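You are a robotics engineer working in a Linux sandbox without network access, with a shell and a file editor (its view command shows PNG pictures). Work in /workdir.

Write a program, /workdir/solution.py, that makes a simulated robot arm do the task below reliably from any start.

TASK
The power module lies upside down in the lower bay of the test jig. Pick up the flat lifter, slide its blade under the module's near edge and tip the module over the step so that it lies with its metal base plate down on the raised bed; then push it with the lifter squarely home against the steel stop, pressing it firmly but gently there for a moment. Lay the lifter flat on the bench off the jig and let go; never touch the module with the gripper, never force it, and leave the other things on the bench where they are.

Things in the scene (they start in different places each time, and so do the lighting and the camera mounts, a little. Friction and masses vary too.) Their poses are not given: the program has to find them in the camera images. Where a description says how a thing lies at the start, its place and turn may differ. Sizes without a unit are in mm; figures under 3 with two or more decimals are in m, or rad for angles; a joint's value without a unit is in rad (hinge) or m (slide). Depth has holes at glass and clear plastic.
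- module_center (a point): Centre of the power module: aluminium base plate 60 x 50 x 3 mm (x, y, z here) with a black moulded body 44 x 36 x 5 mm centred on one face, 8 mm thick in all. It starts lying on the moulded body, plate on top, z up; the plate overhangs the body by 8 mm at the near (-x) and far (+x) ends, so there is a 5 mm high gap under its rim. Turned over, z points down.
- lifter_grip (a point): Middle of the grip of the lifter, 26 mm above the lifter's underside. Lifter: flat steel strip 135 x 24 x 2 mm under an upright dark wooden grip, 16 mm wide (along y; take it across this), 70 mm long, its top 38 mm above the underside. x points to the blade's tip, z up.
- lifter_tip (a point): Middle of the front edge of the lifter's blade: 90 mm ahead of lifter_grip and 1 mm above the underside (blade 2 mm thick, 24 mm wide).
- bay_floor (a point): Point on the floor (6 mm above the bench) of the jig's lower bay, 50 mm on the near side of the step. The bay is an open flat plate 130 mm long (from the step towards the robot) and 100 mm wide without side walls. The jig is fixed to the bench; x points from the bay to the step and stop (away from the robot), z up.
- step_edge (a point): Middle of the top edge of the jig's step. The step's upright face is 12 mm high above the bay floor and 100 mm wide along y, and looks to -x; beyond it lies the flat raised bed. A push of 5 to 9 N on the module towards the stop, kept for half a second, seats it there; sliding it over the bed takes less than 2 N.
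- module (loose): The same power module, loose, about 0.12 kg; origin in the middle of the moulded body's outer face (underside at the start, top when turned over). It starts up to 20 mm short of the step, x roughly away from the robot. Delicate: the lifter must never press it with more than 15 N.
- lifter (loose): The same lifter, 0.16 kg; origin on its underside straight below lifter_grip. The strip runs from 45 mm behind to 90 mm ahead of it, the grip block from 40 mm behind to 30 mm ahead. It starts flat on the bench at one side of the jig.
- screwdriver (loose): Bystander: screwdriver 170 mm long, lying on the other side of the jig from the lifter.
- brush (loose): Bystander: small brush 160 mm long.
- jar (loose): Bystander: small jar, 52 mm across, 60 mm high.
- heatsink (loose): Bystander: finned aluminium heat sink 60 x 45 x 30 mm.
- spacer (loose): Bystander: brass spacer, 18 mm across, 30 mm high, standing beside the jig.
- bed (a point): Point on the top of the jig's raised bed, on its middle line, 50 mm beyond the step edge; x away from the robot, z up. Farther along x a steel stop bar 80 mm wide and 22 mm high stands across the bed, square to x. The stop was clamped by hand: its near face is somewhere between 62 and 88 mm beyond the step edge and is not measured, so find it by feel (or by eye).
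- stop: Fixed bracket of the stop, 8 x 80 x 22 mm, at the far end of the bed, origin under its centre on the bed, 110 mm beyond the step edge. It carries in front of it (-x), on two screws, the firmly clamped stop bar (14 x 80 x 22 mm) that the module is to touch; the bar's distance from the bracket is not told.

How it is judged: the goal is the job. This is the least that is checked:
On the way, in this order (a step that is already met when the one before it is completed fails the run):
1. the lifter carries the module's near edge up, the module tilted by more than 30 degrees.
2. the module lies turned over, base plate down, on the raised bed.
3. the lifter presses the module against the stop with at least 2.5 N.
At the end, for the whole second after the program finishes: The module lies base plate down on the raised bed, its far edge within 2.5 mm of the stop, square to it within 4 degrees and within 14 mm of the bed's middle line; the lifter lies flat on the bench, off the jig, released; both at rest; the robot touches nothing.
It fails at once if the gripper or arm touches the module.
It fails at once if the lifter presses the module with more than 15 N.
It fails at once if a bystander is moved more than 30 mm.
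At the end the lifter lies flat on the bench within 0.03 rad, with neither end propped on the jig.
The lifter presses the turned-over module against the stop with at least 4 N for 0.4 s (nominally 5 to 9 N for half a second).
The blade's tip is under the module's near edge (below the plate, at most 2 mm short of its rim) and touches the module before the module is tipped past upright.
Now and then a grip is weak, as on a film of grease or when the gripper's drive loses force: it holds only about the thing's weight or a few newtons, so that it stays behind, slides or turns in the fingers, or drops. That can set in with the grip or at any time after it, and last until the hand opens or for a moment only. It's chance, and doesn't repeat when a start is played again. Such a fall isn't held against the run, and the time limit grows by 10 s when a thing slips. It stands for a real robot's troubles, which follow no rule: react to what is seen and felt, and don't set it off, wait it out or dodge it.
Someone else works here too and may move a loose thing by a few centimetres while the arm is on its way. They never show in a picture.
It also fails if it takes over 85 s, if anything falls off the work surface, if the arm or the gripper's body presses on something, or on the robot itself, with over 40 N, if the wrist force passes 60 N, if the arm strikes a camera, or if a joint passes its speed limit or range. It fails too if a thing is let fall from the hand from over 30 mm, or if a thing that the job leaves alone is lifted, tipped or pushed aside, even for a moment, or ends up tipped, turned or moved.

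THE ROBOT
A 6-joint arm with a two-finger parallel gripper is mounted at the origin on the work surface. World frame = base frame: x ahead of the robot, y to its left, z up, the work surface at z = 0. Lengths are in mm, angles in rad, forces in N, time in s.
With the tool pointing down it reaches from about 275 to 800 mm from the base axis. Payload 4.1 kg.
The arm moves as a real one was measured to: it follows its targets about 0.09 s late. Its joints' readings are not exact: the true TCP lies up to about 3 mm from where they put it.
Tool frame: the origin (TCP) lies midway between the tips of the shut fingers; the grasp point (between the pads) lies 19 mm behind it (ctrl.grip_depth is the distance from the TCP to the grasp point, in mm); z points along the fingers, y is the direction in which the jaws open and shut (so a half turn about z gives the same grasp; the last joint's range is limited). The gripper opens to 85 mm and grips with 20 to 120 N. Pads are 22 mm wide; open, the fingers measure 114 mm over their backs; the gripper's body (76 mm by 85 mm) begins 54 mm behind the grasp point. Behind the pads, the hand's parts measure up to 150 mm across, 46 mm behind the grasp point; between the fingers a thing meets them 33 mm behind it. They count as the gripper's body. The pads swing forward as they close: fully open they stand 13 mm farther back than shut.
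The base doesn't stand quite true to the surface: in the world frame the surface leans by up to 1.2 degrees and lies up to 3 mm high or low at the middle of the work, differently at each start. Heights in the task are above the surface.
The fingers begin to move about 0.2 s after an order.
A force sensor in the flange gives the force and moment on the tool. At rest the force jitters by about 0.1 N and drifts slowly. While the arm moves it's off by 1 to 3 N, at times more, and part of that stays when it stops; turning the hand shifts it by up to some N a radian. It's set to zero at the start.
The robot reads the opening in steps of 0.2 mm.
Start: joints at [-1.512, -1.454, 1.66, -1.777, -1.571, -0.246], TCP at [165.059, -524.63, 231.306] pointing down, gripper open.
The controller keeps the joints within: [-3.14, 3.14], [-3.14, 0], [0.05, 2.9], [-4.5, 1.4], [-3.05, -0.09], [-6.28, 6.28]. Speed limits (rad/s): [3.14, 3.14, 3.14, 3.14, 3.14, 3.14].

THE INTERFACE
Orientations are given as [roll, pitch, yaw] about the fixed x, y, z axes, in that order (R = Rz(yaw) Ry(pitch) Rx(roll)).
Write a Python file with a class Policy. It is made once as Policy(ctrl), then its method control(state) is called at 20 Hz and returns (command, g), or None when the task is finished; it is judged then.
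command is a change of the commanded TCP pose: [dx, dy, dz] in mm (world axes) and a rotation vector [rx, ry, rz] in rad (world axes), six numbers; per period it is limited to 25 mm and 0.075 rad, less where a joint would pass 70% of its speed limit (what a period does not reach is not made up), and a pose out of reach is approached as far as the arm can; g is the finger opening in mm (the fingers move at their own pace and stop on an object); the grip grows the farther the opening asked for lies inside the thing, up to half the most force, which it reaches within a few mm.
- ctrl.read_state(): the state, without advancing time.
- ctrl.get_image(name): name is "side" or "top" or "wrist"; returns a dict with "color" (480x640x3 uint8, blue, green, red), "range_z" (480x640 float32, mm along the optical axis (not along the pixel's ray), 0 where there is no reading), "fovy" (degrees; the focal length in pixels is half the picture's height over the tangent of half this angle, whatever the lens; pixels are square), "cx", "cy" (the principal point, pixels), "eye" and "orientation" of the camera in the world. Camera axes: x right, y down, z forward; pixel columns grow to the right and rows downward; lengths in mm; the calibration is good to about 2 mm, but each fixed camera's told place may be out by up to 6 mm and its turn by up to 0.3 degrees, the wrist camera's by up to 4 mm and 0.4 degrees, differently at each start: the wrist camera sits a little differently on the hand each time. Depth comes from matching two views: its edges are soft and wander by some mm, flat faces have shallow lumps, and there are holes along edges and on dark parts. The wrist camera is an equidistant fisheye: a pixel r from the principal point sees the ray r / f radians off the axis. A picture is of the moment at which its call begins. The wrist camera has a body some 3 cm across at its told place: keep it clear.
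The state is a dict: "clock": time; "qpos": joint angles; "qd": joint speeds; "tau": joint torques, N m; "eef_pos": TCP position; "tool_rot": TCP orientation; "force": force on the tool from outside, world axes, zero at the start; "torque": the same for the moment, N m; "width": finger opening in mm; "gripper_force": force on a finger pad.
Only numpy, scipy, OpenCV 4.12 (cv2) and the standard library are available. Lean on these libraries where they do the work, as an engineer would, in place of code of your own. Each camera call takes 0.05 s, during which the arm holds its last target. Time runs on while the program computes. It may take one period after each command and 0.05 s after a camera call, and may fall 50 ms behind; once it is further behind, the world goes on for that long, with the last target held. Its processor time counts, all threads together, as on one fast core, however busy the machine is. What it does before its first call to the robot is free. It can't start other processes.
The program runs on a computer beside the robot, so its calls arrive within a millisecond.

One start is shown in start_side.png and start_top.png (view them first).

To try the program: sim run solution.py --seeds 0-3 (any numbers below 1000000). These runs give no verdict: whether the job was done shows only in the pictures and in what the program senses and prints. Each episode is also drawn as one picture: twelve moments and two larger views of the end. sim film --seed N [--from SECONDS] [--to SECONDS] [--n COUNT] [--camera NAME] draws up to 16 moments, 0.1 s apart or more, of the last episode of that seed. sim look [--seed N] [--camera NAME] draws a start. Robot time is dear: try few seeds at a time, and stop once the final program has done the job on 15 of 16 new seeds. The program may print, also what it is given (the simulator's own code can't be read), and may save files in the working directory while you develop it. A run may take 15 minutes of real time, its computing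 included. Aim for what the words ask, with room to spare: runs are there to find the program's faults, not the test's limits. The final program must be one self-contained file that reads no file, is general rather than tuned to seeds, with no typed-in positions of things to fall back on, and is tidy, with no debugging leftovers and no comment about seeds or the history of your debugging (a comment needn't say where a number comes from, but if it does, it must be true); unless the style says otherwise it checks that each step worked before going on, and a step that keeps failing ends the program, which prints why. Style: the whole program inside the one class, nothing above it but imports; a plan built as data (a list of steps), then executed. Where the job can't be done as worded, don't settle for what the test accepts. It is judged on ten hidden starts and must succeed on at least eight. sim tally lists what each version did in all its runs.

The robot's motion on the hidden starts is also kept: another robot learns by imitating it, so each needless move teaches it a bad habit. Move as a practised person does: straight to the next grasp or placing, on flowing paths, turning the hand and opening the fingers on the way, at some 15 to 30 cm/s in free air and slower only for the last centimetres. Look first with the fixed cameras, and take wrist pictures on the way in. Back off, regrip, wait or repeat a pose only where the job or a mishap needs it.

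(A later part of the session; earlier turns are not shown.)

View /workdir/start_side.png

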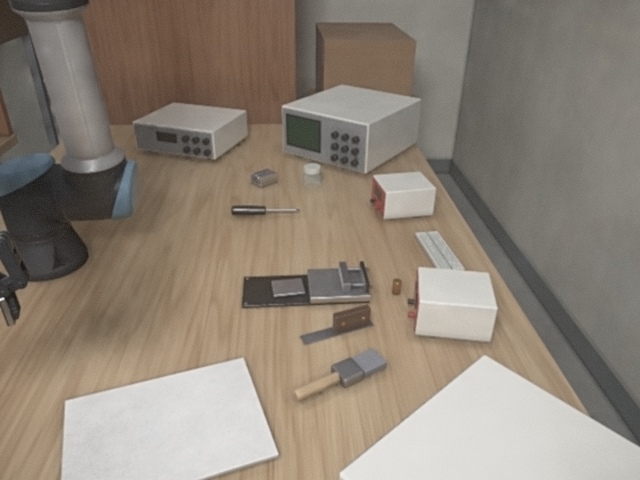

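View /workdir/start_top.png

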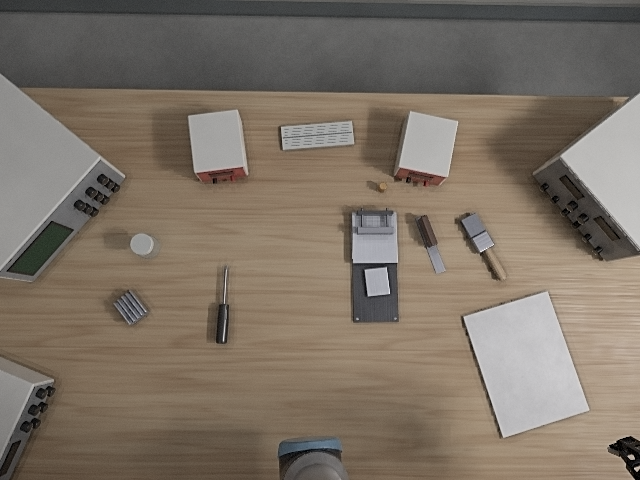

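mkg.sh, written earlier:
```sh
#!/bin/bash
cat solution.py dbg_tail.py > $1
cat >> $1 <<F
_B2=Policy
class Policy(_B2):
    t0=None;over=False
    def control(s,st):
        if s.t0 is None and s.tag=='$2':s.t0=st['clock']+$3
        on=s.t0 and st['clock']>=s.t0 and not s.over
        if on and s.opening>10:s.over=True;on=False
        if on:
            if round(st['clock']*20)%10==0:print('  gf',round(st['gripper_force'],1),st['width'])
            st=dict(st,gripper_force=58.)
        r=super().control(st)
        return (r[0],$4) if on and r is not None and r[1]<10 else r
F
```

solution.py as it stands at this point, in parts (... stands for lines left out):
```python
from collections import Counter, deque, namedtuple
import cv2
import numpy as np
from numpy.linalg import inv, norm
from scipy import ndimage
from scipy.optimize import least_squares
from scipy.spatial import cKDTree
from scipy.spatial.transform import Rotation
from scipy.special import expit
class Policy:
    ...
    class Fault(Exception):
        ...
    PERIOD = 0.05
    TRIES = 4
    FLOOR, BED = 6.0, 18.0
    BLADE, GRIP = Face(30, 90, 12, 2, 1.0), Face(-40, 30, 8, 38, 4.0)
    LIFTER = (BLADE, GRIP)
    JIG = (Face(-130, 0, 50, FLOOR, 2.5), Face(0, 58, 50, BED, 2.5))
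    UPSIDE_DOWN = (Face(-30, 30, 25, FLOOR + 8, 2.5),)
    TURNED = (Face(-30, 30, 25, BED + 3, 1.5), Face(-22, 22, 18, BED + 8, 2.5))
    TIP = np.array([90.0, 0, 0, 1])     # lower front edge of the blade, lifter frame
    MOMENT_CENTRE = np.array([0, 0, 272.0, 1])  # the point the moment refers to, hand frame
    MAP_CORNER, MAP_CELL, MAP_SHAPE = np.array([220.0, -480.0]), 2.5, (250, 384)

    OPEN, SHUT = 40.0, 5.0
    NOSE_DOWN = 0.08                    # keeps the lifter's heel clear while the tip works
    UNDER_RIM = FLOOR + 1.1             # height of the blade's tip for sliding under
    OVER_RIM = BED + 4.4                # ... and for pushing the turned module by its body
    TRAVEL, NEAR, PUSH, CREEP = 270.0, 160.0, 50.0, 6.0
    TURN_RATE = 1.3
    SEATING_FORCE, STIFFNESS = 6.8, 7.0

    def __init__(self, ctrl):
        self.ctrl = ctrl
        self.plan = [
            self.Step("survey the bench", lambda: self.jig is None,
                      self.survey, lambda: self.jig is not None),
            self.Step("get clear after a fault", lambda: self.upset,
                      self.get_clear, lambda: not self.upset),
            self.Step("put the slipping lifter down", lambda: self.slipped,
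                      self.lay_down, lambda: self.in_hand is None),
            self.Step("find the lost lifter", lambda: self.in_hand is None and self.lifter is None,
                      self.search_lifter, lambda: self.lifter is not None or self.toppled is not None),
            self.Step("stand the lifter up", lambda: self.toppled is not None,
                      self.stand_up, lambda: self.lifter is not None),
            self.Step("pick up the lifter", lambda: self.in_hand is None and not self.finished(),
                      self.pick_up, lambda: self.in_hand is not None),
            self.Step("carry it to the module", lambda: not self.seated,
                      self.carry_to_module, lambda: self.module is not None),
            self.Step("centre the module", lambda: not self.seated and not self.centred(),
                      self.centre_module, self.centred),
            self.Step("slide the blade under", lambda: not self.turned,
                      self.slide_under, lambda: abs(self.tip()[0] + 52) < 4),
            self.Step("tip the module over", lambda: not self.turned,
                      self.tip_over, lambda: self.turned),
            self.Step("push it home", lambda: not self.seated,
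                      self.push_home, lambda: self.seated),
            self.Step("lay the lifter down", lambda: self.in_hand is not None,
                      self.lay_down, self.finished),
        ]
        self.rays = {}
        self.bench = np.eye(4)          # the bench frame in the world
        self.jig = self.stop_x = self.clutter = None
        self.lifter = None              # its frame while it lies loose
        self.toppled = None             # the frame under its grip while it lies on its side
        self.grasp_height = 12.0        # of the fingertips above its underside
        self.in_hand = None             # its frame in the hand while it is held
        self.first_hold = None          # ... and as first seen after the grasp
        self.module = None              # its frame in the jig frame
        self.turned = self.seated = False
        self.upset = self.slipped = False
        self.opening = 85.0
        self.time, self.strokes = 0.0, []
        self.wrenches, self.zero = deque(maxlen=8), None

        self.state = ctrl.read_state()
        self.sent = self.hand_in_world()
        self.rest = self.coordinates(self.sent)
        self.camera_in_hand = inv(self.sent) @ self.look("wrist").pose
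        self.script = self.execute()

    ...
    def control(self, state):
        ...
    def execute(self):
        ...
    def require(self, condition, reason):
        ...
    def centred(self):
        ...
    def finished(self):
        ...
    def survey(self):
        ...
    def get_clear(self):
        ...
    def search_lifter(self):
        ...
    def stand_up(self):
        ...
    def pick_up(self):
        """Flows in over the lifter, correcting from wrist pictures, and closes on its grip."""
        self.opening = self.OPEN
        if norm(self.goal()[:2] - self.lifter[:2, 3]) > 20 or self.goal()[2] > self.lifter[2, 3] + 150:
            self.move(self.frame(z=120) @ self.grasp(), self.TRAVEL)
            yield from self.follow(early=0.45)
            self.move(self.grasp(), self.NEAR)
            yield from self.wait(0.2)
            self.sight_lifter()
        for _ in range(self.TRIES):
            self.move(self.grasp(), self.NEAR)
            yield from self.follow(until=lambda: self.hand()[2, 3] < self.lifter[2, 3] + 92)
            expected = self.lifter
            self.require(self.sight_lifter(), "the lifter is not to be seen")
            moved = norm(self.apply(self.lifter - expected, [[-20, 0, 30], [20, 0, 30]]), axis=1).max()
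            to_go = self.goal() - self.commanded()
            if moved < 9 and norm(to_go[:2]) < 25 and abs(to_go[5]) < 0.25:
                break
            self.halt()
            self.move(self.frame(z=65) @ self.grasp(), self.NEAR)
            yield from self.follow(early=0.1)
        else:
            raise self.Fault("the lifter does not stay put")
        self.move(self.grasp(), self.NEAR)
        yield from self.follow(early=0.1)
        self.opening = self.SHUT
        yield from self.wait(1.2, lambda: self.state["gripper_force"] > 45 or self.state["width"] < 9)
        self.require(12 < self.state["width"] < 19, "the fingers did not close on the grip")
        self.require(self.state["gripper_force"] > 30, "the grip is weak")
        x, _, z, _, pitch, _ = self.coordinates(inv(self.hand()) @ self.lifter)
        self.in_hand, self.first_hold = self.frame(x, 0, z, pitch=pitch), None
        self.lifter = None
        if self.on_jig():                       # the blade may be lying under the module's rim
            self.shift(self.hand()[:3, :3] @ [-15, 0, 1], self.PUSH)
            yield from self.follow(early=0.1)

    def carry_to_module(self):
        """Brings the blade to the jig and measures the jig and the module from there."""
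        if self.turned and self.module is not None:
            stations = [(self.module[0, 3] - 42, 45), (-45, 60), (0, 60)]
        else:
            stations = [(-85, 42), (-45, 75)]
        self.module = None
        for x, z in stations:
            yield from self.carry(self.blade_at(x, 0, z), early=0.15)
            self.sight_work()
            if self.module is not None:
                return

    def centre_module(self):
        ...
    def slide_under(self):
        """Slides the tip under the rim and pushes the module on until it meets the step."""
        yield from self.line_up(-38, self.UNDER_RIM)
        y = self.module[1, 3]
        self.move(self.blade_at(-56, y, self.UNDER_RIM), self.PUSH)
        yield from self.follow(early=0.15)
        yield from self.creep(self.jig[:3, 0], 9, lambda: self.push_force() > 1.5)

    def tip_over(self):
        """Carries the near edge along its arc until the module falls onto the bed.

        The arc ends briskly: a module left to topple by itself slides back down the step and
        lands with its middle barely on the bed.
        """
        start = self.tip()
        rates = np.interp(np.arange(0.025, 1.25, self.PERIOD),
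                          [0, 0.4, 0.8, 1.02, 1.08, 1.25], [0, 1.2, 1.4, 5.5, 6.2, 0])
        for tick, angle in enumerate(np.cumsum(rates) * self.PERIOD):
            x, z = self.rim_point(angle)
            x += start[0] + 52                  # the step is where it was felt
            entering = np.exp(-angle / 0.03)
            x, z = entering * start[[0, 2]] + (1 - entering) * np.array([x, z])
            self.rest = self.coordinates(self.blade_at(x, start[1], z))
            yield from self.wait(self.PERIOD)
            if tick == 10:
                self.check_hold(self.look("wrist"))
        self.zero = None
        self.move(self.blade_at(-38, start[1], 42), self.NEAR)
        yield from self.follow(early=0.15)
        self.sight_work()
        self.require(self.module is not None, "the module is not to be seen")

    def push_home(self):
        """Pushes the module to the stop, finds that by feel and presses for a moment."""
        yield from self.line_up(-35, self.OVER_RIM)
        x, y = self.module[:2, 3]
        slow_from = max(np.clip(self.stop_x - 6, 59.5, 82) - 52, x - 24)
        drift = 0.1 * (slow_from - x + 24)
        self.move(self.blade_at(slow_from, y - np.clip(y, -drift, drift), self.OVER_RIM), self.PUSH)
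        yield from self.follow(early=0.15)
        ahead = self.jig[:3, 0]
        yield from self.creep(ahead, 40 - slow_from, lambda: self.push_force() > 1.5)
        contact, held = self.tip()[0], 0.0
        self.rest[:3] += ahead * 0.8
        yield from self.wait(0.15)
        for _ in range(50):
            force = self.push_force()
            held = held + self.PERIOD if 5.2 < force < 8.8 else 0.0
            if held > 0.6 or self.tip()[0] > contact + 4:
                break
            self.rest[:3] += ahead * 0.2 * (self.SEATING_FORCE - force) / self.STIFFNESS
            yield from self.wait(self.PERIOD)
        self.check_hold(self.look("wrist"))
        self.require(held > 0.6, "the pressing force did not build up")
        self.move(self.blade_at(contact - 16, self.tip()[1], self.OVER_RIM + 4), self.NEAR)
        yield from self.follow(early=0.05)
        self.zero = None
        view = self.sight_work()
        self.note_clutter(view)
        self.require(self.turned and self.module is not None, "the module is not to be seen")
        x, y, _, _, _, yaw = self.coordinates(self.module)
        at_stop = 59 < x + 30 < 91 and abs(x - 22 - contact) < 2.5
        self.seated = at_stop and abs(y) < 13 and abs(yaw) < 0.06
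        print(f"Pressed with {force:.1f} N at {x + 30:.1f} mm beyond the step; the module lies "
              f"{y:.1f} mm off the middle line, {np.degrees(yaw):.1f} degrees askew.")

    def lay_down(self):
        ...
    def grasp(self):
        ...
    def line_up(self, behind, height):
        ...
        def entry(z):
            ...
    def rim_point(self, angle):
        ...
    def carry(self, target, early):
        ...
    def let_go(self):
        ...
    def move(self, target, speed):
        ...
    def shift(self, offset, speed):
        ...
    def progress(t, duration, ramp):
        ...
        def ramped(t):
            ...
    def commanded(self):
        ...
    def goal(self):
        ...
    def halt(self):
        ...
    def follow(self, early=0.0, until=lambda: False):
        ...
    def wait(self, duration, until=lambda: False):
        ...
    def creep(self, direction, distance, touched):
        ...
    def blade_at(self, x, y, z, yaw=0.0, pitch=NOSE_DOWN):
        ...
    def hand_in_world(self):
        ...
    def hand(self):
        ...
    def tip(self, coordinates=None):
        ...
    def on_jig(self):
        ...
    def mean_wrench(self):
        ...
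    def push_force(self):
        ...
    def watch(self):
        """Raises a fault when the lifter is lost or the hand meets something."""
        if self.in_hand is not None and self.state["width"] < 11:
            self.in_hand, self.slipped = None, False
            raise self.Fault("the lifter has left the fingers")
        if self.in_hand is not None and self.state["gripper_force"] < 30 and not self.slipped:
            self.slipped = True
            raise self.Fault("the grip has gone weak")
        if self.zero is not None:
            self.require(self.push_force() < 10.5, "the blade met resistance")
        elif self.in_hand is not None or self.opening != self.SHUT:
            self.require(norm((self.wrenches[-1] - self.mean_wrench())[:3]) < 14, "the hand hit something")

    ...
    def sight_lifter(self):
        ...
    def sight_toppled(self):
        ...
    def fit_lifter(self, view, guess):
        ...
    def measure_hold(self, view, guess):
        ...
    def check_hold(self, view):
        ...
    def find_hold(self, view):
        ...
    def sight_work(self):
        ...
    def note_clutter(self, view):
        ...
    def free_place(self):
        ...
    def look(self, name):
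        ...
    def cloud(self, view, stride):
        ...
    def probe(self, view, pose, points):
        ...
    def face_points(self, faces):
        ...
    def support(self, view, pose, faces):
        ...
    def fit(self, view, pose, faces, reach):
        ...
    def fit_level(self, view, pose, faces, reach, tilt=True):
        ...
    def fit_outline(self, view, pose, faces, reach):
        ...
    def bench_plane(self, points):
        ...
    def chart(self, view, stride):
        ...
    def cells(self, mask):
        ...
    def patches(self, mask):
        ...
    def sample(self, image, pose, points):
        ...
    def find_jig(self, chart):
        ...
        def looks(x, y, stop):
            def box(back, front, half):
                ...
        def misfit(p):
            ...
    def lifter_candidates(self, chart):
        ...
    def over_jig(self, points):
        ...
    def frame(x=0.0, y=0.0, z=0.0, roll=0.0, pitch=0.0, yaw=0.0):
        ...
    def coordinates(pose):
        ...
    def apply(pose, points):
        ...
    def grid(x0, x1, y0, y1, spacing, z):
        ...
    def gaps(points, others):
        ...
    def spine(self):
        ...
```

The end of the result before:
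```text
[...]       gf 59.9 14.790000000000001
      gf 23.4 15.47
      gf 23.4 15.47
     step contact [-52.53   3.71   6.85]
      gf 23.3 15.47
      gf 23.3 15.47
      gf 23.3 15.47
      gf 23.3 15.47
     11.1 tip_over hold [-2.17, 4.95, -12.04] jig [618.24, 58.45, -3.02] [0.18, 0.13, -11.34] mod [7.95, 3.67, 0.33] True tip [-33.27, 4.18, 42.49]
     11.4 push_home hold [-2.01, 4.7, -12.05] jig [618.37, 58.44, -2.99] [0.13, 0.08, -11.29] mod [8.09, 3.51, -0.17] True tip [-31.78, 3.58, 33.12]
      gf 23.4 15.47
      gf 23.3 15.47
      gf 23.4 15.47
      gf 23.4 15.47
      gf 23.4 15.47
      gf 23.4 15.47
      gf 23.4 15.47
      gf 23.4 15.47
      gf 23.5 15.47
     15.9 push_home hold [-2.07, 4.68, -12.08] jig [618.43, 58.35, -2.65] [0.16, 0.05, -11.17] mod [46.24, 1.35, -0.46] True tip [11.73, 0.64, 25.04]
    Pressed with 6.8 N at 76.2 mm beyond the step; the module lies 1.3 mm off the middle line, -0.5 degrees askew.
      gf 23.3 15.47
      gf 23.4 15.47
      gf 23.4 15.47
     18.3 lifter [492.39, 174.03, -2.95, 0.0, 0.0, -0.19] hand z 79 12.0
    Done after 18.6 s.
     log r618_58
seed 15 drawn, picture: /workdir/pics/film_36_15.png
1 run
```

```bash
cd /workdir; ./mkg.sh i1.py slide_under 1.0 15.84; ./mkg.sh i2.py push_home 0.8 15.84; (sim run i1.py --seeds 15;sim run i2.py --seeds 16) | grep -v 'slide_under hold' | uniq
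```

```text
seed 15: ran (19.98 s, 0.08 s of it while the program computed)
  peaks (forces smoothed over 0.04 s; joint_speed as a share of its limit): {'wrist_N': 6.9, 'joint_speed': 0.46}
  printed:
     3.3 lifter [482.59, 186.66, -2.75, -0.0, 0.01, -1.87] hand z 132 12.0
     3.8 lifter [482.33, 185.91, -3.15, 0.0, 0.01, -1.87] hand z 82 12.0
     6.7 carry_to_module hold [-1.86, 4.3, -12.13] jig [618.68, 58.86, -3.38] [0.14, 0.13, -11.1] mod [-46.17, 3.48, -0.53] False tip [-85.93, -0.6, 41.5]
      gf 60.1 14.790000000000001
      gf 7.2 15.81
     step contact [-52.27   3.75   6.85]
      gf 6.6 15.81
     11.1 tip_over hold [-2.14, 4.58, -11.98] jig [618.18, 58.58, -2.94] [0.12, 0.06, -11.19] mod [7.71, 3.63, -0.09] True tip [-33.29, 3.81, 42.34]
     11.4 push_home hold [-1.98, 4.69, -11.99] jig [618.4, 58.51, -3.01] [0.13, 0.11, -11.21] mod [7.67, 3.53, -0.03] True tip [-32.11, 3.93, 33.04]
      gf 6.6 15.81
      gf 6.7 15.81
      gf 6.8 15.81
     15.9 push_home hold [-2.17, 4.66, -11.99] jig [618.64, 58.39, -2.69] [0.1, 0.09, -11.18] mod [46.01, 1.3, -0.43] True tip [11.39, 0.56, 24.87]
    Pressed with 6.8 N at 76.0 mm beyond the step; the module lies 1.3 mm off the middle line, -0.4 degrees askew.
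      gf 6.6 15.81
     18.3 lifter [532.19, 183.72, -2.84, -0.0, 0.0, -0.19] hand z 79 12.0
    Done after 18.7 s.
     log r618_58
seed 15 drawn, picture: /workdir/pics/film_37_15.png
1 run
seed 16: ran (20.69 s, 0.19 s of it while the program computed)
  peaks (forces smoothed over 0.04 s; joint_speed as a share of its limit): {'wrist_N': 6.35, 'joint_speed': 0.39}; upsets: ['lifter was moved 20 mm at 2.9 s']
  printed:
     3.6 lifter [545.76, 153.57, 3.18, -0.02, 0.0, 2.69] hand z 133 12.0
     4.0 lifter [545.98, 153.4, 2.99, -0.0, 0.0, 2.69] hand z 95 12.0
     7.9 carry_to_module hold [-2.43, 1.01, -12.13] jig [537.78, 43.78, 2.49] [0.16, 0.04, -3.51] mod [-47.94, 6.04, -8.28] False tip [-82.55, -1.69, 43.03]
     step contact [-52.6    6.01   6.87]
     12.5 tip_over hold [-2.44, 1.08, -12.13] jig [537.83, 43.55, 2.71] [0.1, -0.07, -3.54] mod [7.69, 5.84, 0.03] True tip [-33.24, 6.62, 42.62]
     12.8 push_home hold [-2.44, 1.3, -12.17] jig [537.53, 43.71, 2.62] [0.14, 0.0, -3.59] mod [7.58, 5.61, -0.36] True tip [-31.69, 6.28, 33.15]
      gf 60.4 14.790000000000001
      gf 7.1 15.81
      gf 6.9 15.81
      gf 6.7 15.81
     16.7 push_home hold [-2.66, 1.41, -11.95] jig [537.85, 43.34, 2.67] [0.16, -0.02, -3.58] mod [47.66, 3.24, -0.27] True tip [12.87, 2.58, 25.1]
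    Pressed with 6.6 N at 77.7 mm beyond the step; the module lies 3.2 mm off the middle line, -0.3 degrees askew.
      gf 6.7 15.81
      gf 7.5 15.81
     19.0 lifter [421.82, 150.9, 2.85, 0.01, 0.0, -0.06] hand z 85 12.0
    Done after 19.4 s.
     log r537_43
seed 16 drawn, picture: /workdir/pics/film_38_16.png
1 run
```

```bash
cd /workdir; ./mkg.sh i1.py slide_under 1.0 15.95; ./mkg.sh i2.py push_home 0.8 15.95; (sim run i1.py --seeds 15;sim run i2.py --seeds 16) | grep -v 'slide_under hold' | uniq
```

```text
seed 15: ran (36.74 s, 0.09 s of it while the program computed)
  peaks (forces smoothed over 0.04 s; joint_speed as a share of its limit): {'wrist_N': 6.57, 'joint_speed': 0.47}
  printed:
     3.3 lifter [482.4, 186.92, -2.67, -0.0, 0.01, -1.86] hand z 132 12.0
     3.8 lifter [482.21, 185.85, -3.14, -0.0, 0.01, -1.87] hand z 82 12.0
    At 5.0 s, could not carry it to the module: the grip has gone weak.
     6.7 lifter [476.23, 184.66, -3.03, 0.02, 0.01, -1.87] hand z 79 12.0
     7.4 lifter [476.09, 184.86, -3.17, 0.01, 0.01, -1.86] hand z 88 12.0
     10.4 carry_to_module hold [-2.19, 4.32, -12.19] jig [618.8, 58.57, -3.4] [0.17, 0.17, -11.29] mod [-46.39, 3.55, -0.45] False tip [-86.67, -0.53, 41.34]
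    At 10.6 s, could not slide the blade under: the grip has gone weak.
      gf 2.4 15.98
     13.0 lifter [375.84, 134.21, -3.25, -0.01, 0.0, -0.19] hand z 83 12.0
     13.8 lifter [375.96, 134.2, -3.31, -0.01, 0.0, -0.19] hand z 86 12.0
     15.7 carry_to_module hold [-2.13, 4.27, -12.31] jig [618.57, 59.11, -3.5] [0.13, 0.14, -10.96] mod [-46.3, 3.51, -0.71] False tip [-99.32, 9.47, 41.92]
     step contact [-52.21   3.89   6.87]
     SLIP 18.6 img 17 [ -2.22   4.71 -12.32   0.     0.     0.  ] None 15.3 30.914137959480286
    At 18.6 s, could not tip the module over: the lifter has slipped in the fingers.
     21.3 lifter [466.06, 172.91, -3.08, 0.0, 0.0, -0.19] hand z 85 12.0
     22.0 lifter [466.33, 172.91, -3.13, 0.0, 0.0, -0.19] hand z 88 12.0
     24.0 carry_to_module hold [-1.42, 4.34, -12.27] jig [618.49, 59.05, -3.22] [0.12, 0.02, -11.11] mod [-30.36, 3.15, -0.55] False tip [-83.38, 18.71, 41.97]
     step contact [-52.75   3.5    6.9 ]
     27.9 tip_over hold [-1.46, 4.27, -12.24] jig [618.15, 58.59, -2.95] [0.15, 0.05, -11.22] mod [6.44, 3.49, -0.25] True tip [-33.0, 3.31, 42.56]
     28.2 push_home hold [-1.27, 4.43, -12.31] jig [618.48, 58.63, -2.94] [0.1, 0.04, -11.14] mod [6.29, 3.26, -0.32] True tip [-32.41, 3.61, 32.73]
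     32.7 push_home hold [-1.36, 4.18, -12.26] jig [618.32, 58.39, -2.68] [0.13, 0.07, -11.22] mod [46.42, 2.45, -0.38] True tip [11.83, 0.22, 25.11]
    Pressed with 6.8 N at 76.4 mm beyond the step; the module lies 2.4 mm off the middle line, -0.4 degrees askew.
     35.1 lifter [532.4, 183.49, -2.85, 0.0, 0.0, -0.19] hand z 80 12.0
    Done after 35.4 s.
     log r618_58
seed 15 drawn, picture: /workdir/pics/film_39_15.png
1 run
seed 16: ran (36.86 s, 0.11 s of it while the program computed)
  peaks (forces smoothed over 0.04 s; joint_speed as a share of its limit): {'wrist_N': 6.85, 'joint_speed': 0.39}; upsets: ['lifter was moved 20 mm at 2.8 s']
  printed:
     3.6 lifter [545.67, 153.52, 3.21, -0.02, 0.0, 2.69] hand z 133 12.0
     4.0 lifter [545.9, 153.47, 2.97, -0.01, 0.0, 2.69] hand z 95 12.0
     7.8 carry_to_module hold [-2.56, 1.27, -12.08] jig [537.95, 43.7, 2.5] [0.18, 0.04, -3.55] mod [-47.97, 6.18, -7.56] False tip [-82.82, -1.38, 43.01]
    At 8.7 s, could not slide the blade under: the grip has gone weak.
     11.1 lifter [385.88, 139.61, 2.87, 0.01, 0.0, -0.2] hand z 88 12.0
     11.9 lifter [385.96, 139.64, 2.76, 0.01, 0.0, -0.2] hand z 91 12.0
     13.9 carry_to_module hold [-2.33, 1.05, -12.21] jig [537.82, 43.98, 2.38] [0.2, 0.13, -3.52] mod [-47.65, 6.1, -8.37] False tip [-82.87, 9.56, 42.25]
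     step contact [-52.57   5.99   6.88]
     18.4 tip_over hold [-2.26, 1.24, -12.21] jig [537.64, 43.58, 2.66] [0.18, -0.03, -3.52] mod [7.03, 5.71, -0.45] True tip [-33.08, 6.93, 42.64]
     18.7 push_home hold [-2.29, 1.18, -12.23] jig [537.65, 43.6, 2.6] [0.19, 0.05, -3.61] mod [6.98, 5.78, -0.28] True tip [-32.22, 6.28, 32.98]
      gf 58.7 14.790000000000001
      gf 2.0 15.98
      gf 2.1 15.98
      gf 2.0 15.98
      gf 2.1 15.98
     SLIP 24.1 img 17 [ -2.29   1.18 -12.23   0.    -0.     0.  ] [-6.220e+00  1.440e+00 -1.229e+01  0.000e+00  1.000e-02  0.000e+00] 15.98 58.0
    At 24.1 s, could not push it home: the lifter has slipped in the fingers.
      gf 1.9 15.98
     26.6 lifter [510.18, 140.09, 2.88, 0.01, 0.0, -0.06] hand z 86 12.0
     27.3 lifter [510.26, 139.93, 2.76, -0.0, 0.0, -0.06] hand z 94 12.0
     29.6 carry_to_module hold [-2.42, 1.69, -12.01] jig [537.44, 43.73, 2.64] [0.18, 0.03, -3.45] mod None True tip [-27.88, 9.13, 45.23]
     29.8 carry_to_module hold [-2.34, 1.33, -11.99] jig [537.4, 43.75, 2.65] [0.21, -0.01, -3.49] mod None True tip [-36.94, 1.3, 47.2]
     30.3 carry_to_module hold [-2.34, 1.53, -11.97] jig [537.78, 43.52, 2.73] [0.11, -0.05, -3.53] mod [47.22, 3.55, -0.46] True tip [-12.07, 0.18, 60.02]
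     30.7 push_home hold [-2.24, 1.53, -12.02] jig [538.21, 43.53, 2.74] [0.17, -0.03, -3.43] mod [47.45, 3.44, -0.96] True tip [9.41, 3.17, 31.42]
     32.9 push_home hold [-2.28, 1.51, -12.0] jig [537.69, 43.4, 2.68] [0.07, -0.07, -3.52] mod [48.02, 3.55, -0.27] True tip [13.29, 3.64, 25.55]
    Pressed with 6.8 N at 78.0 mm beyond the step; the module lies 3.5 mm off the middle line, -0.3 degrees askew.
     35.2 lifter [482.12, 151.4, 2.92, 0.0, 0.0, -0.06] hand z 85 12.0
    Done after 35.6 s.
     log r537_43
seed 16 drawn, picture: /workdir/pics/film_40_16.png
1 run
```

```bash
cd /workdir; python3 - <<'E'
s=open('solution.py').read()
def rep(a,b):
    global s
    assert s.count(a)==1,(a,s.count(a));s=s.replace(a,b)
rep("    OPEN, SHUT = 40.0, 5.0\n","    OPEN, SHUT = 40.0, 5.0\n    FIRM = 42.0                         # a sound grip presses the pads with about 60 N\n")
rep('''lambda: self.state["gripper_force"] > 45 or''','''lambda: self.state["gripper_force"] > self.FIRM or''')
rep('''self.require(self.state["gripper_force"] > 30, "the grip is weak")''','''self.require(self.state["gripper_force"] > self.FIRM, "the grip is weak")''')
rep('''self.state["gripper_force"] < 30 and''','''self.state["gripper_force"] < self.FIRM and''')
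rep('''        if self.turned and self.module is not None:
            stations = [(self.module[0, 3] - 42, 45), (-45, 60), (0, 60)]
''','''        if self.turned:
            stations = [(self.pushed_to - 42, 45), (5, 55)]
''')
rep('''        self.turned = self.seated = False
''','''        self.pushed_to = 0.0            # how far along the bed its middle has come
        self.turned = self.seated = False
''')
rep('''        self.move(self.blade_at(slow_from, y - np.clip(y, -drift, drift), self.OVER_RIM), self.PUSH)
        yield from self.follow(early=0.15)
''','''        self.move(self.blade_at(slow_from, y - np.clip(y, -drift, drift), self.OVER_RIM), self.PUSH)
        yield from self.follow(early=0.15)
        self.pushed_to = slow_from + 22
''')
rep('''        self.rest = self.coordinates(self.sent)
        self.camera''','''        self.rest = self.coordinates(self.sent)
        self.camera''')
rep('''"""Raises a fault when the lifter is lost or the hand meets something."""''','''"""Raises a fault when the grip fails or the hand or the blade meets something."""''')
rep('''    TIP = np.array''','''    # The module's body is 22 from its middle to either end, so the tip that pushes it by the body
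    # is 52 behind the plate's far edge.
    TIP = np.array''')
s=s.replace('''    # The module's body is 22 from its middle to either end, so the tip that pushes it by the body
    # is 52 behind the plate's far edge.
''','''    TO_FAR_EDGE = 52.0                  # from the near face of the module's body
''')
rep("abs(self.tip()[0] + 52) < 4","abs(self.tip()[0] + self.TO_FAR_EDGE) < 4")
rep("self.blade_at(-56, y,","self.blade_at(-self.TO_FAR_EDGE - 4, y,")
rep("x += start[0] + 52                  # the step is where it was felt","x += start[0] + self.TO_FAR_EDGE    # the step is where it was felt")
rep("59.5, 82) - 52,","59.5, 82) - self.TO_FAR_EDGE,")
open('solution.py','w').write(s)
E
awk 'length>110' solution.py; sed -n '288,640p' solution.py
```

```text
        self.require(self.module is not None, "the module is not to be seen")

    def slide_under(self):
        """Slides the tip under the rim and pushes the module on until it meets the step."""
        yield from self.line_up(-38, self.UNDER_RIM)
        y = self.module[1, 3]
        self.move(self.blade_at(-self.TO_FAR_EDGE - 4, y, self.UNDER_RIM), self.PUSH)
        yield from self.follow(early=0.15)
        yield from self.creep(self.jig[:3, 0], 9, lambda: self.push_force() > 1.5)

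    def tip_over(self):
        """Carries the near edge along its arc until the module falls onto the bed.

        The arc ends briskly: a module left to topple by itself slides back down the step and
        lands with its middle barely on the bed.
        """
        start = self.tip()
        rates = np.interp(np.arange(0.025, 1.25, self.PERIOD),
                          [0, 0.4, 0.8, 1.02, 1.08, 1.25], [0, 1.2, 1.4, 5.5, 6.2, 0])
        for tick, angle in enumerate(np.cumsum(rates) * self.PERIOD):
            x, z = self.rim_point(angle)
            x += start[0] + self.TO_FAR_EDGE    # the step is where it was felt
            entering = np.exp(-angle / 0.03)
            x, z = entering * start[[0, 2]] + (1 - entering) * np.array([x, z])
            self.rest = self.coordinates(self.blade_at(x, start[1], z))
            yield from self.wait(self.PERIOD)
            if tick == 10:
                self.check_hold(self.look("wrist"))
        self.zero = None
        self.move(self.blade_at(-38, start[1], 42), self.NEAR)
        yield from self.follow(early=0.15)
        self.sight_work()
        self.require(self.module is not None, "the module is not to be seen")

    def push_home(self):
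        """Pushes the module to the stop, finds that by feel and presses for a moment."""
        yield from self.line_up(-35, self.OVER_RIM)
        x, y = self.module[:2, 3]
        slow_from = max(np.clip(self.stop_x - 6, 59.5, 82) - self.TO_FAR_EDGE, x - 24)
        drift = 0.1 * (slow_from - x + 24)
        self.move(self.blade_at(slow_from, y - np.clip(y, -drift, drift), self.OVER_RIM), self.PUSH)
        yield from self.follow(early=0.15)
        self.pushed_to = slow_from + 22
        ahead = self.jig[:3, 0]
        yield from self.creep(ahead, 40 - slow_from, lambda: self.push_force() > 1.5)
        contact, held = self.tip()[0], 0.0
        self.rest[:3] += ahead * 0.8
        yield from self.wait(0.15)
        for _ in range(50):
            force = self.push_force()
            held = held + self.PERIOD if 5.2 < force < 8.8 else 0.0
            if held > 0.6 or self.tip()[0] > contact + 4:
                break
            self.rest[:3] += ahead * 0.2 * (self.SEATING_FORCE - force) / self.STIFFNESS
            yield from self.wait(self.PERIOD)
        self.check_hold(self.look("wrist"))
        self.require(held > 0.6, "the pressing force did not build up")
        self.move(self.blade_at(contact - 16, self.tip()[1], self.OVER_RIM + 4), self.NEAR)
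        yield from self.follow(early=0.05)
        self.zero = None
        view = self.sight_work()
        self.note_clutter(view)
        self.require(self.turned and self.module is not None, "the module is not to be seen")
        x, y, _, _, _, yaw = self.coordinates(self.module)
        at_stop = 59 < x + 30 < 91 and abs(x - 22 - contact) < 2.5
        self.seated = at_stop and abs(y) < 13 and abs(yaw) < 0.06
        print(f"Pressed with {force:.1f} N at {x + 30:.1f} mm beyond the step; the module lies "
              f"{y:.1f} mm off the middle line, {np.degrees(yaw):.1f} degrees askew.")

    def lay_down(self):
        """Sets the lifter flat on the nearest free place, lets go and lifts the hand away."""
        place = self.free_place()
        if norm((self.hand() @ self.in_hand - place)[:2, 3]) > 12:
            yield from self.carry(self.frame(z=22) @ place @ inv(self.in_hand), early=0.25)
        view = self.look("wrist")
        self.check_hold(view)
        ground = self.probe(view, place, self.grid(40, 110, -50, 50, 5, 0))[:, 2]
        ground = ground[abs(ground) < 5]
        height = 1.5 + (np.median(ground) if ground.size else 2)
        self.move(self.frame(z=height) @ place @ inv(self.in_hand), self.NEAR)
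        hanging = self.mean_wrench()[2]
        yield from self.follow(early=0.05, until=lambda: self.state["force"][2] > hanging + 7)
        yield from self.creep(np.array([0, 0, -1.0]), 6, lambda: self.state["force"][2] > hanging + 3.5)
        yield from self.let_go()
        if not self.sight_lifter():
            self.lifter = None
        yield from self.follow()

    # ------------------------------------------------------------------ parts of steps

    def grasp(self):
        """The hand pose for taking the lifter at its balance point."""
        return self.lifter @ self.frame(2, 0, self.grasp_height)

    def line_up(self, behind, height):
        """Lowers the tip to a height behind the module, with a last look on the way down."""
        def entry(z):
            x, y, _, _, _, yaw = self.coordinates(self.module)
            return self.blade_at(x + behind * np.cos(yaw), y + behind * np.sin(yaw), z, yaw)

        if self.tip(self.goal())[0] > self.module[0, 3] + behind + 6:
            self.move(entry(self.tip(self.goal())[2]), self.NEAR)
            yield from self.follow(early=0.25)
        self.move(entry(height + 3), self.NEAR)
        yield from self.follow(early=0.1)
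        turned = self.turned
        self.sight_work()
        self.require(self.module is not None and self.turned == turned, "lost sight of the module")
        self.move(entry(height), self.PUSH)
        yield from self.follow(early=0.05)
        self.zero = self.wrenches[-1]

    def rim_point(self, angle):
        """(x, z) of the blade's tip that holds the module by its rim, tilted against the step."""
        step, toppled = self.BED - self.FLOOR, np.radians(112)
        if angle > toppled:
            return self.rim_point(toppled) + [44 * (angle - toppled), 0]
        along = np.array([-np.cos(angle), np.sin(angle)])
        across = np.array([-np.sin(angle), -np.cos(angle)])
        if angle < np.pi / 2:
            corner = np.array([0, max(3 * np.cos(angle), 8 * np.cos(angle) - 8 * np.sin(angle))])
        else:
            corner = np.array([0, step]) - step * along
        reach = 55.5 + 1.7 * np.sin(angle)      # between the body (52) and the rim (60)
        return corner + reach * along + 3 * across + [0, self.FLOOR - 2]

    def carry(self, target, early):
        """Takes the held lifter to a hand pose in one arch, just clear of what lies between."""
        start, end = self.goal(), self.coordinates(target)
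        path = np.linspace(start, end, 25)
        swept = np.array([self.apply(self.frame(*q) @ self.in_hand, self.spine()) for q in path])
        lowest, swept = swept[-1, :, 2].min() - self.jig[2, 3], swept.reshape(-1, 3)
        loose = self.clutter[~self.over_jig(self.clutter)]
        under_lifter = loose[self.gaps(loose, swept) < 30, 2].max(initial=0)
        under_hand = loose[self.gaps(loose, path) < 85, 2].max(initial=0) - 40
        x = self.apply(inv(self.jig), swept[self.over_jig(swept)])[:, 0]
        jig_top = np.where(x > self.stop_x - 15, self.BED + 22, self.BED + 8).max(initial=0)
        cruise = end[2] + max(0, max(under_lifter, under_hand, jig_top) + 13 - lowest)
        if cruise > start[2] + 4 or abs(end[4] - start[4]) > 0.15:
            self.move(self.frame(*start[:2], max(cruise, start[2]), *end[3:5], start[5]), self.NEAR)
            yield from self.follow(early=0.2 if under_lifter > 8 else 0.3)
        if self.first_hold is None:
            self.check_hold(self.look("wrist"))
        self.move(self.frame(*end[:2], cruise, *end[3:]), self.TRAVEL)
        if cruise > end[2] + 1:
            yield from self.follow(early=0.3)
            self.move(target, self.NEAR)
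        yield from self.follow(early=early)

    def let_go(self):
        """Opens the fingers and starts the hand on its way up."""
        self.lifter = None if self.in_hand is None else self.hand() @ self.in_hand
        self.in_hand, self.zero, self.slipped = None, None, False
        self.opening = self.OPEN if self.state["width"] < 50 else 85.0
        yield from self.wait(1.0, lambda: self.state["width"] > self.opening - 12)
        self.shift([0, 0, np.clip(135 - self.goal()[2], 0, 90)], self.NEAR)
        yield from self.follow(early=0.3)

    # ------------------------------------------------------------------ motion
    # The commanded pose is a resting pose plus smooth strokes, which may overlap in time.

    def move(self, target, speed):
        goal = self.goal()
        change = self.coordinates(target) - goal
        short_way = (change[5] + np.pi) % (2 * np.pi) - np.pi
        if abs(short_way) < 0.8:
            change[5] = short_way
        cruise = max(norm(change[:3]) / speed, norm(change[3:]) / self.TURN_RATE, 0.12)
        ramp = min(max(cruise, np.sqrt(norm(change[:3]) / 700)), 0.45)
        self.strokes.append((self.time, max(cruise, ramp) + ramp, ramp, change))

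    def shift(self, offset, speed):
        self.move(self.frame(*offset) @ self.frame(*self.goal()), speed)

    @staticmethod
    def progress(t, duration, ramp):
        """Share of a stroke done at time t: steady speed between two raised-cosine ramps."""
        def ramped(t):
            rising = np.clip(t, 0, ramp)
            return (rising - ramp / np.pi * np.sin(np.pi * rising / ramp)) / 2 + max(t - ramp, 0)

        return (ramped(t) - ramped(t - duration + ramp)) / (duration - ramp)

    def commanded(self):
        return self.rest + sum(change * self.progress(self.time - start, duration, ramp)
                               for start, duration, ramp, change in self.strokes)

    def goal(self):
        return self.rest + sum(stroke[3] for stroke in self.strokes)

    def halt(self):
        self.rest, self.strokes = self.commanded(), []

    def follow(self, early=0.0, until=lambda: False):
        """Follows the strokes until `early` seconds before the last one ends."""
        end = max((start + duration for start, duration, _, _ in self.strokes), default=0)
        yield from self.wait(end - early - self.time, until)

    def wait(self, duration, until=lambda: False):
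        end = self.time + duration
        while self.time < end - 1e-6 and not until():
            yield
            self.watch()
        if all(self.time >= start + length for start, length, _, _ in self.strokes):
            self.halt()

    def creep(self, direction, distance, touched):
        """Advances slowly until contact is felt, then holds the place where it was felt."""
        for _ in range(round(distance / self.CREEP / self.PERIOD)):
            if touched():
                self.halt()
                self.rest[:3] += direction * ((self.hand()[:3, 3] - self.rest[:3]) @ direction)
                return
            self.rest[:3] += direction * self.CREEP * self.PERIOD
            yield from self.wait(self.PERIOD)
        self.check_hold(self.look("wrist"))
        self.require(self.slipped, "no contact was felt")       # a slipping grip passes on no force

    def blade_at(self, x, y, z, yaw=0.0, pitch=NOSE_DOWN):
        """The hand pose that puts the blade's tip at a point of the jig frame."""
        tip = self.jig @ self.frame(x, y, z, pitch=pitch, yaw=yaw)
        return tip @ self.frame(*-self.TIP[:3]) @ inv(self.in_hand)

    # ------------------------------------------------------------------ feeling

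    def hand_in_world(self):
        return self.frame(*self.state["eef_pos"], *self.state["tool_rot"]) @ self.frame(roll=np.pi)

    def hand(self):
        return inv(self.bench) @ self.hand_in_world()

    def tip(self, coordinates=None):
        """The blade's tip in the jig frame, as the hand is now or at the given coordinates."""
        hand = self.hand() if coordinates is None else self.frame(*coordinates)
        return (inv(self.jig) @ hand @ self.in_hand @ self.TIP)[:3]

    def on_jig(self):
        x, y, z = self.tip()
        return -100 < x < 90 and abs(y) < 60 and z < 70

    def mean_wrench(self):
        return np.mean(self.wrenches, axis=0)

    def push_force(self):
        """Forward push of the tip, from the pitch moment, which is steadier than the force."""
        change = self.wrenches[-1] - self.zero
        force, moment = change.reshape(2, 3) @ (self.bench @ self.jig)[:3, :3]
        lever = self.tip() - (inv(self.jig) @ self.hand() @ self.MOMENT_CENTRE)[:3]
        return -(1000 * moment[1] + lever[0] * force[2]) / lever[2]

    def watch(self):
        """Raises a fault when the grip fails or the hand or the blade meets something."""
        if self.in_hand is not None and self.state["width"] < 11:
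            self.in_hand, self.slipped = None, False
            raise self.Fault("the lifter has left the fingers")
        if self.in_hand is not None and self.state["gripper_force"] < self.FIRM and not self.slipped:
            self.slipped = True
            raise self.Fault("the grip has gone weak")
        if self.zero is not None:
            self.require(self.push_force() < 10.5, "the blade met resistance")
        elif self.in_hand is not None or self.opening != self.SHUT:
            self.require(norm((self.wrenches[-1] - self.mean_wrench())[:3]) < 14, "the hand hit something")

    # ------------------------------------------------------------------ wrist pictures

    def sight_lifter(self):
        """Finds the loose lifter afresh, as it may have been moved; tells whether it was seen."""
        view = self.look("wrist")
        chart = self.chart(view, 2)
        self.jig[2, 3] = chart.ground           # work goes by the wrist camera's heights
        about_turn = self.frame(-5, yaw=np.pi) @ self.frame(5)
        guesses = [guess @ turn for guess in self.lifter_candidates(chart)[:3]
                   for turn in (np.eye(4), about_turn)]
        for guess in guesses + ([] if self.lifter is None else [self.lifter]):
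            pose = self.fit_lifter(view, guess)
            if pose is not None:
                fingers = np.vstack([self.grid(-11, 15, y - 5, y + 5, 2.5, 0) for y in (-29, 29)])
                beside = self.sample(ndimage.minimum_filter(chart.heights, 3), pose, fingers).max()
                beside += chart.ground - pose[2, 3]
                self.lifter, self.grasp_height = pose, np.clip(beside + 8, 12, 25)
                return True
        return False

    def sight_toppled(self):
        """Looks for the grip's broad side; the frame's x points from the strip to the grip's top."""
        heights, woodness, ground = self.chart(self.look("wrist"), 2)
        wooden = ndimage.binary_opening((heights > 11) & (heights < 31) & (woodness > 0.45), np.ones((3, 3)))
        for patch, middle, length, width, yaw in self.patches(wooden):
            if abs(length - 70) < 9 and abs(width - 36) < 8:
                pose = self.frame(*middle, ground + np.median(heights[patch]) - 18.3, yaw=yaw + np.pi / 2)
                near, far = (np.median(self.sample(heights, pose, self.grid(x - 2, x + 2, -25, 25, 2, 0)))
                             for x in (-9, 9))
                self.toppled = pose @ self.frame(yaw=np.pi * (far > near))      # the strip props it up
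                return True
        return False

    def fit_lifter(self, view, guess):
        pose = self.fit_level(view, guess, [self.GRIP], 14, tilt=False)
        pose = self.fit_outline(view, pose, [self.GRIP], 14)
        for reach in (6, 4):
            pose = self.fit(view, pose, self.LIFTER, reach)
        seen = self.support(view, pose, [self.GRIP]) > 0.5 and self.support(view, pose, [self.BLADE]) > 0.4
        return pose if seen else None

    def measure_hold(self, view, guess):
        """The lifter's frame in the hand, or None if it is not near the guess."""
        hand = view.pose @ inv(self.camera_in_hand)
        pose = self.fit_level(view, hand @ guess, [self.BLADE], 5)
        pose = self.fit_outline(view, pose, [self.BLADE], 7)
        grip_face = self.grid(10, 30, -4, 4, 2, self.GRIP.front)[:, ::-1]
        for _ in range(3):
            ahead = self.probe(view, pose, grip_face)[:, 0] - self.GRIP.front
            if np.isfinite(ahead).any():
                pose = pose @ self.frame(np.nanmedian(ahead))
        pose = self.fit_level(view, pose, self.LIFTER, 2)
        if self.support(view, pose, [self.BLADE]) < 0.5 or np.mean(abs(ahead) < 1.5) < 0.3:
            return None
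        # The pads fix roll and yaw; the sideways place is best seen at the middle of the blade.
        x, y, z, _, pitch, _ = self.coordinates(inv(hand) @ pose @ self.frame(60))
        return self.frame(x, y, z, pitch=pitch) @ self.frame(-60)

    def check_hold(self, view):
        """Raises a fault if the lifter has moved in the fingers; follows it once that is known."""
        if self.slipped:
            self.find_hold(view)
            self.require(self.in_hand is not None, "the lifter is no longer in the hand")
            return
        hold = self.measure_hold(view, self.in_hand)
        reference = self.in_hand if self.first_hold is None else self.first_hold
        moved = None if hold is None else ((hold - reference) @ self.TIP)[[0, 2]]
        if moved is None or norm(moved) > 3:
            self.slipped = True
            raise self.Fault("the lifter has slipped in the fingers")
        if self.zero is None:
            self.in_hand = hold
        if self.first_hold is None:
            self.first_hold = hold

    def find_hold(self, view):
        """Searches the ways the lifter can have slid and turned between the pads."""
        hand = view.pose @ inv(self.camera_in_hand)
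        pivot = self.frame(z=19)
        spine = np.array([[x, 0, 38] for x in (12, 19, 26)] + [[x, 0, 2] for x in range(46, 90, 8)])
        guesses = np.array([pivot @ self.frame(x, 0, z, pitch=pitch) @ inv(pivot) @ self.in_hand
                            for pitch in np.arange(-0.5, 0.9, 0.07)
                            for x in range(-24, 13, 6) for z in range(-20, 9, 4)])
        points = np.einsum("nij,kj->nki", guesses[:, :3, :3], spine) + guesses[:, None, :3, 3]
        misfit = np.fmin(norm(self.probe(view, hand, points) - points, axis=2), 8).mean(axis=1)
        holds = (self.measure_hold(view, guess) for guess in guesses[np.argsort(misfit)[:5]])
        hold = next((hold for hold in holds if hold is not None), None)
        if hold is not None:
            self.slipped |= norm((hold - self.in_hand) @ self.TIP) > 3
            self.in_hand = hold
```

```bash
cd /workdir; python3 - <<'E'
s=open('solution.py').read()
def rep(a,b):
    global s
    assert s.count(a)==1,(a,s.count(a));s=s.replace(a,b)
rep("yield from self.creep(self.jig[:3, 0], 9, lambda: self.push_force() > 1.5)","yield from self.push_until_stopped(9)")
rep('''        ahead = self.jig[:3, 0]
        yield from self.creep(ahead, 40 - slow_from, lambda: self.push_force() > 1.5)
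        contact, held = self.tip()[0], 0.0
''','''        yield from self.push_until_stopped(40 - slow_from)
        ahead, contact, held = self.jig[:3, 0], self.tip()[0], 0.0
''')
rep('''    def rim_point(self''','''    def push_until_stopped(self, distance):
        """Creeps on with the module until it takes clearly more force than sliding it does."""
        sliding = np.clip(self.push_force(), 0.3, 2.0)
        yield from self.creep(self.jig[:3, 0], distance, lambda: self.push_force() > sliding + 1.2)

    def rim_point(self''')
rep("    # ------------------------------------------------------------------ motion\n","    # ------------------------------------------------------------------ motion\n")
open('solution.py','w').write(s)
E
sim run solution.py --seeds 100-107
```

```text
seed 100: ran (18.14 s, 0.09 s of it while the program computed)
  peaks (forces smoothed over 0.04 s; joint_speed as a share of its limit): {'wrist_N': 6.72, 'joint_speed': 0.25}
  printed:
    Pressed with 6.9 N at 87.1 mm beyond the step; the module lies 0.9 mm off the middle line, 0.2 degrees askew.
    Done after 16.8 s.
seed 101: ran (18.25 s, 0.1 s of it while the program computed)
  peaks (forces smoothed over 0.04 s; joint_speed as a share of its limit): {'wrist_N': 6.78, 'joint_speed': 0.25}
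  printed:
    Pressed with 6.8 N at 69.1 mm beyond the step; the module lies 5.6 mm off the middle line, 0.5 degrees askew.
    Done after 16.9 s.
seed 102: ran (21.34 s, 0.09 s of it while the program computed)
  peaks (forces smoothed over 0.04 s; joint_speed as a share of its limit): {'wrist_N': 6.99, 'joint_speed': 0.53}; upsets: ['lifter was moved 26 mm at 3.5 s']
  printed:
    Pressed with 6.8 N at 79.3 mm beyond the step; the module lies 5.5 mm off the middle line, 0.3 degrees askew.
    Done after 20.0 s.
seed 103: ran (17.8 s, 0.1 s of it while the program computed)
  peaks (forces smoothed over 0.04 s; joint_speed as a share of its limit): {'wrist_N': 7.12, 'joint_speed': 0.35}; upsets: ['lifter was moved 18 mm at 1.3 s']
  printed:
    Pressed with 6.9 N at 83.8 mm beyond the step; the module lies -1.3 mm off the middle line, -0.1 degrees askew.
    Done after 16.5 s.
seed 104: ran (22.75 s, 0.1 s of it while the program computed)
  peaks (forces smoothed over 0.04 s; joint_speed as a share of its limit): {'wrist_N': 6.95, 'joint_speed': 0.26}
  printed:
    At 5.3 s, could not carry it to the module: the grip has gone weak.
    Pressed with 6.8 N at 71.1 mm beyond the step; the module lies 3.0 mm off the middle line, 0.2 degrees askew.
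    Done after 21.4 s.
seed 105: ran (20.11 s, 0.11 s of it while the program computed)
  peaks (forces smoothed over 0.04 s; joint_speed as a share of its limit): {'wrist_N': 6.85, 'joint_speed': 0.27}; upsets: ['lifter was moved 29 mm at 3.2 s']
  printed:
    Pressed with 6.8 N at 71.6 mm beyond the step; the module lies 5.0 mm off the middle line, 0.2 degrees askew.
    Done after 18.8 s.
seed 106: ran (20.65 s, 0.15 s of it while the program computed)
  peaks (forces smoothed over 0.04 s; joint_speed as a share of its limit): {'wrist_N': 7.13, 'joint_speed': 0.4}
  printed:
    Pressed with 6.8 N at 87.3 mm beyond the step; the module lies -0.6 mm off the middle line, -0.5 degrees askew.
    Done after 19.4 s.
seed 107: ran (20.45 s, 0.1 s of it while the program computed)
  peaks (forces smoothed over 0.04 s; joint_speed as a share of its limit): {'wrist_N': 9.52, 'joint_speed': 0.3}
  printed:
    Pressed with 6.8 N at 74.4 mm beyond the step; the module lies 0.2 mm off the middle line, 0.4 degrees askew.
    Done after 19.1 s.
seed 100 drawn, picture: /workdir/pics/film_48_100.png
seed 101 drawn, picture: /workdir/pics/film_48_101.png
seed 102 drawn, picture: /workdir/pics/film_48_102.png
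seed 103 drawn, picture: /workdir/pics/film_48_103.png
seed 104 drawn, picture: /workdir/pics/film_48_104.png
seed 105 drawn, picture: /workdir/pics/film_48_105.png
seed 106 drawn, picture: /workdir/pics/film_48_106.png
seed 107 drawn, picture: /workdir/pics/film_48_107.png
8 run
```

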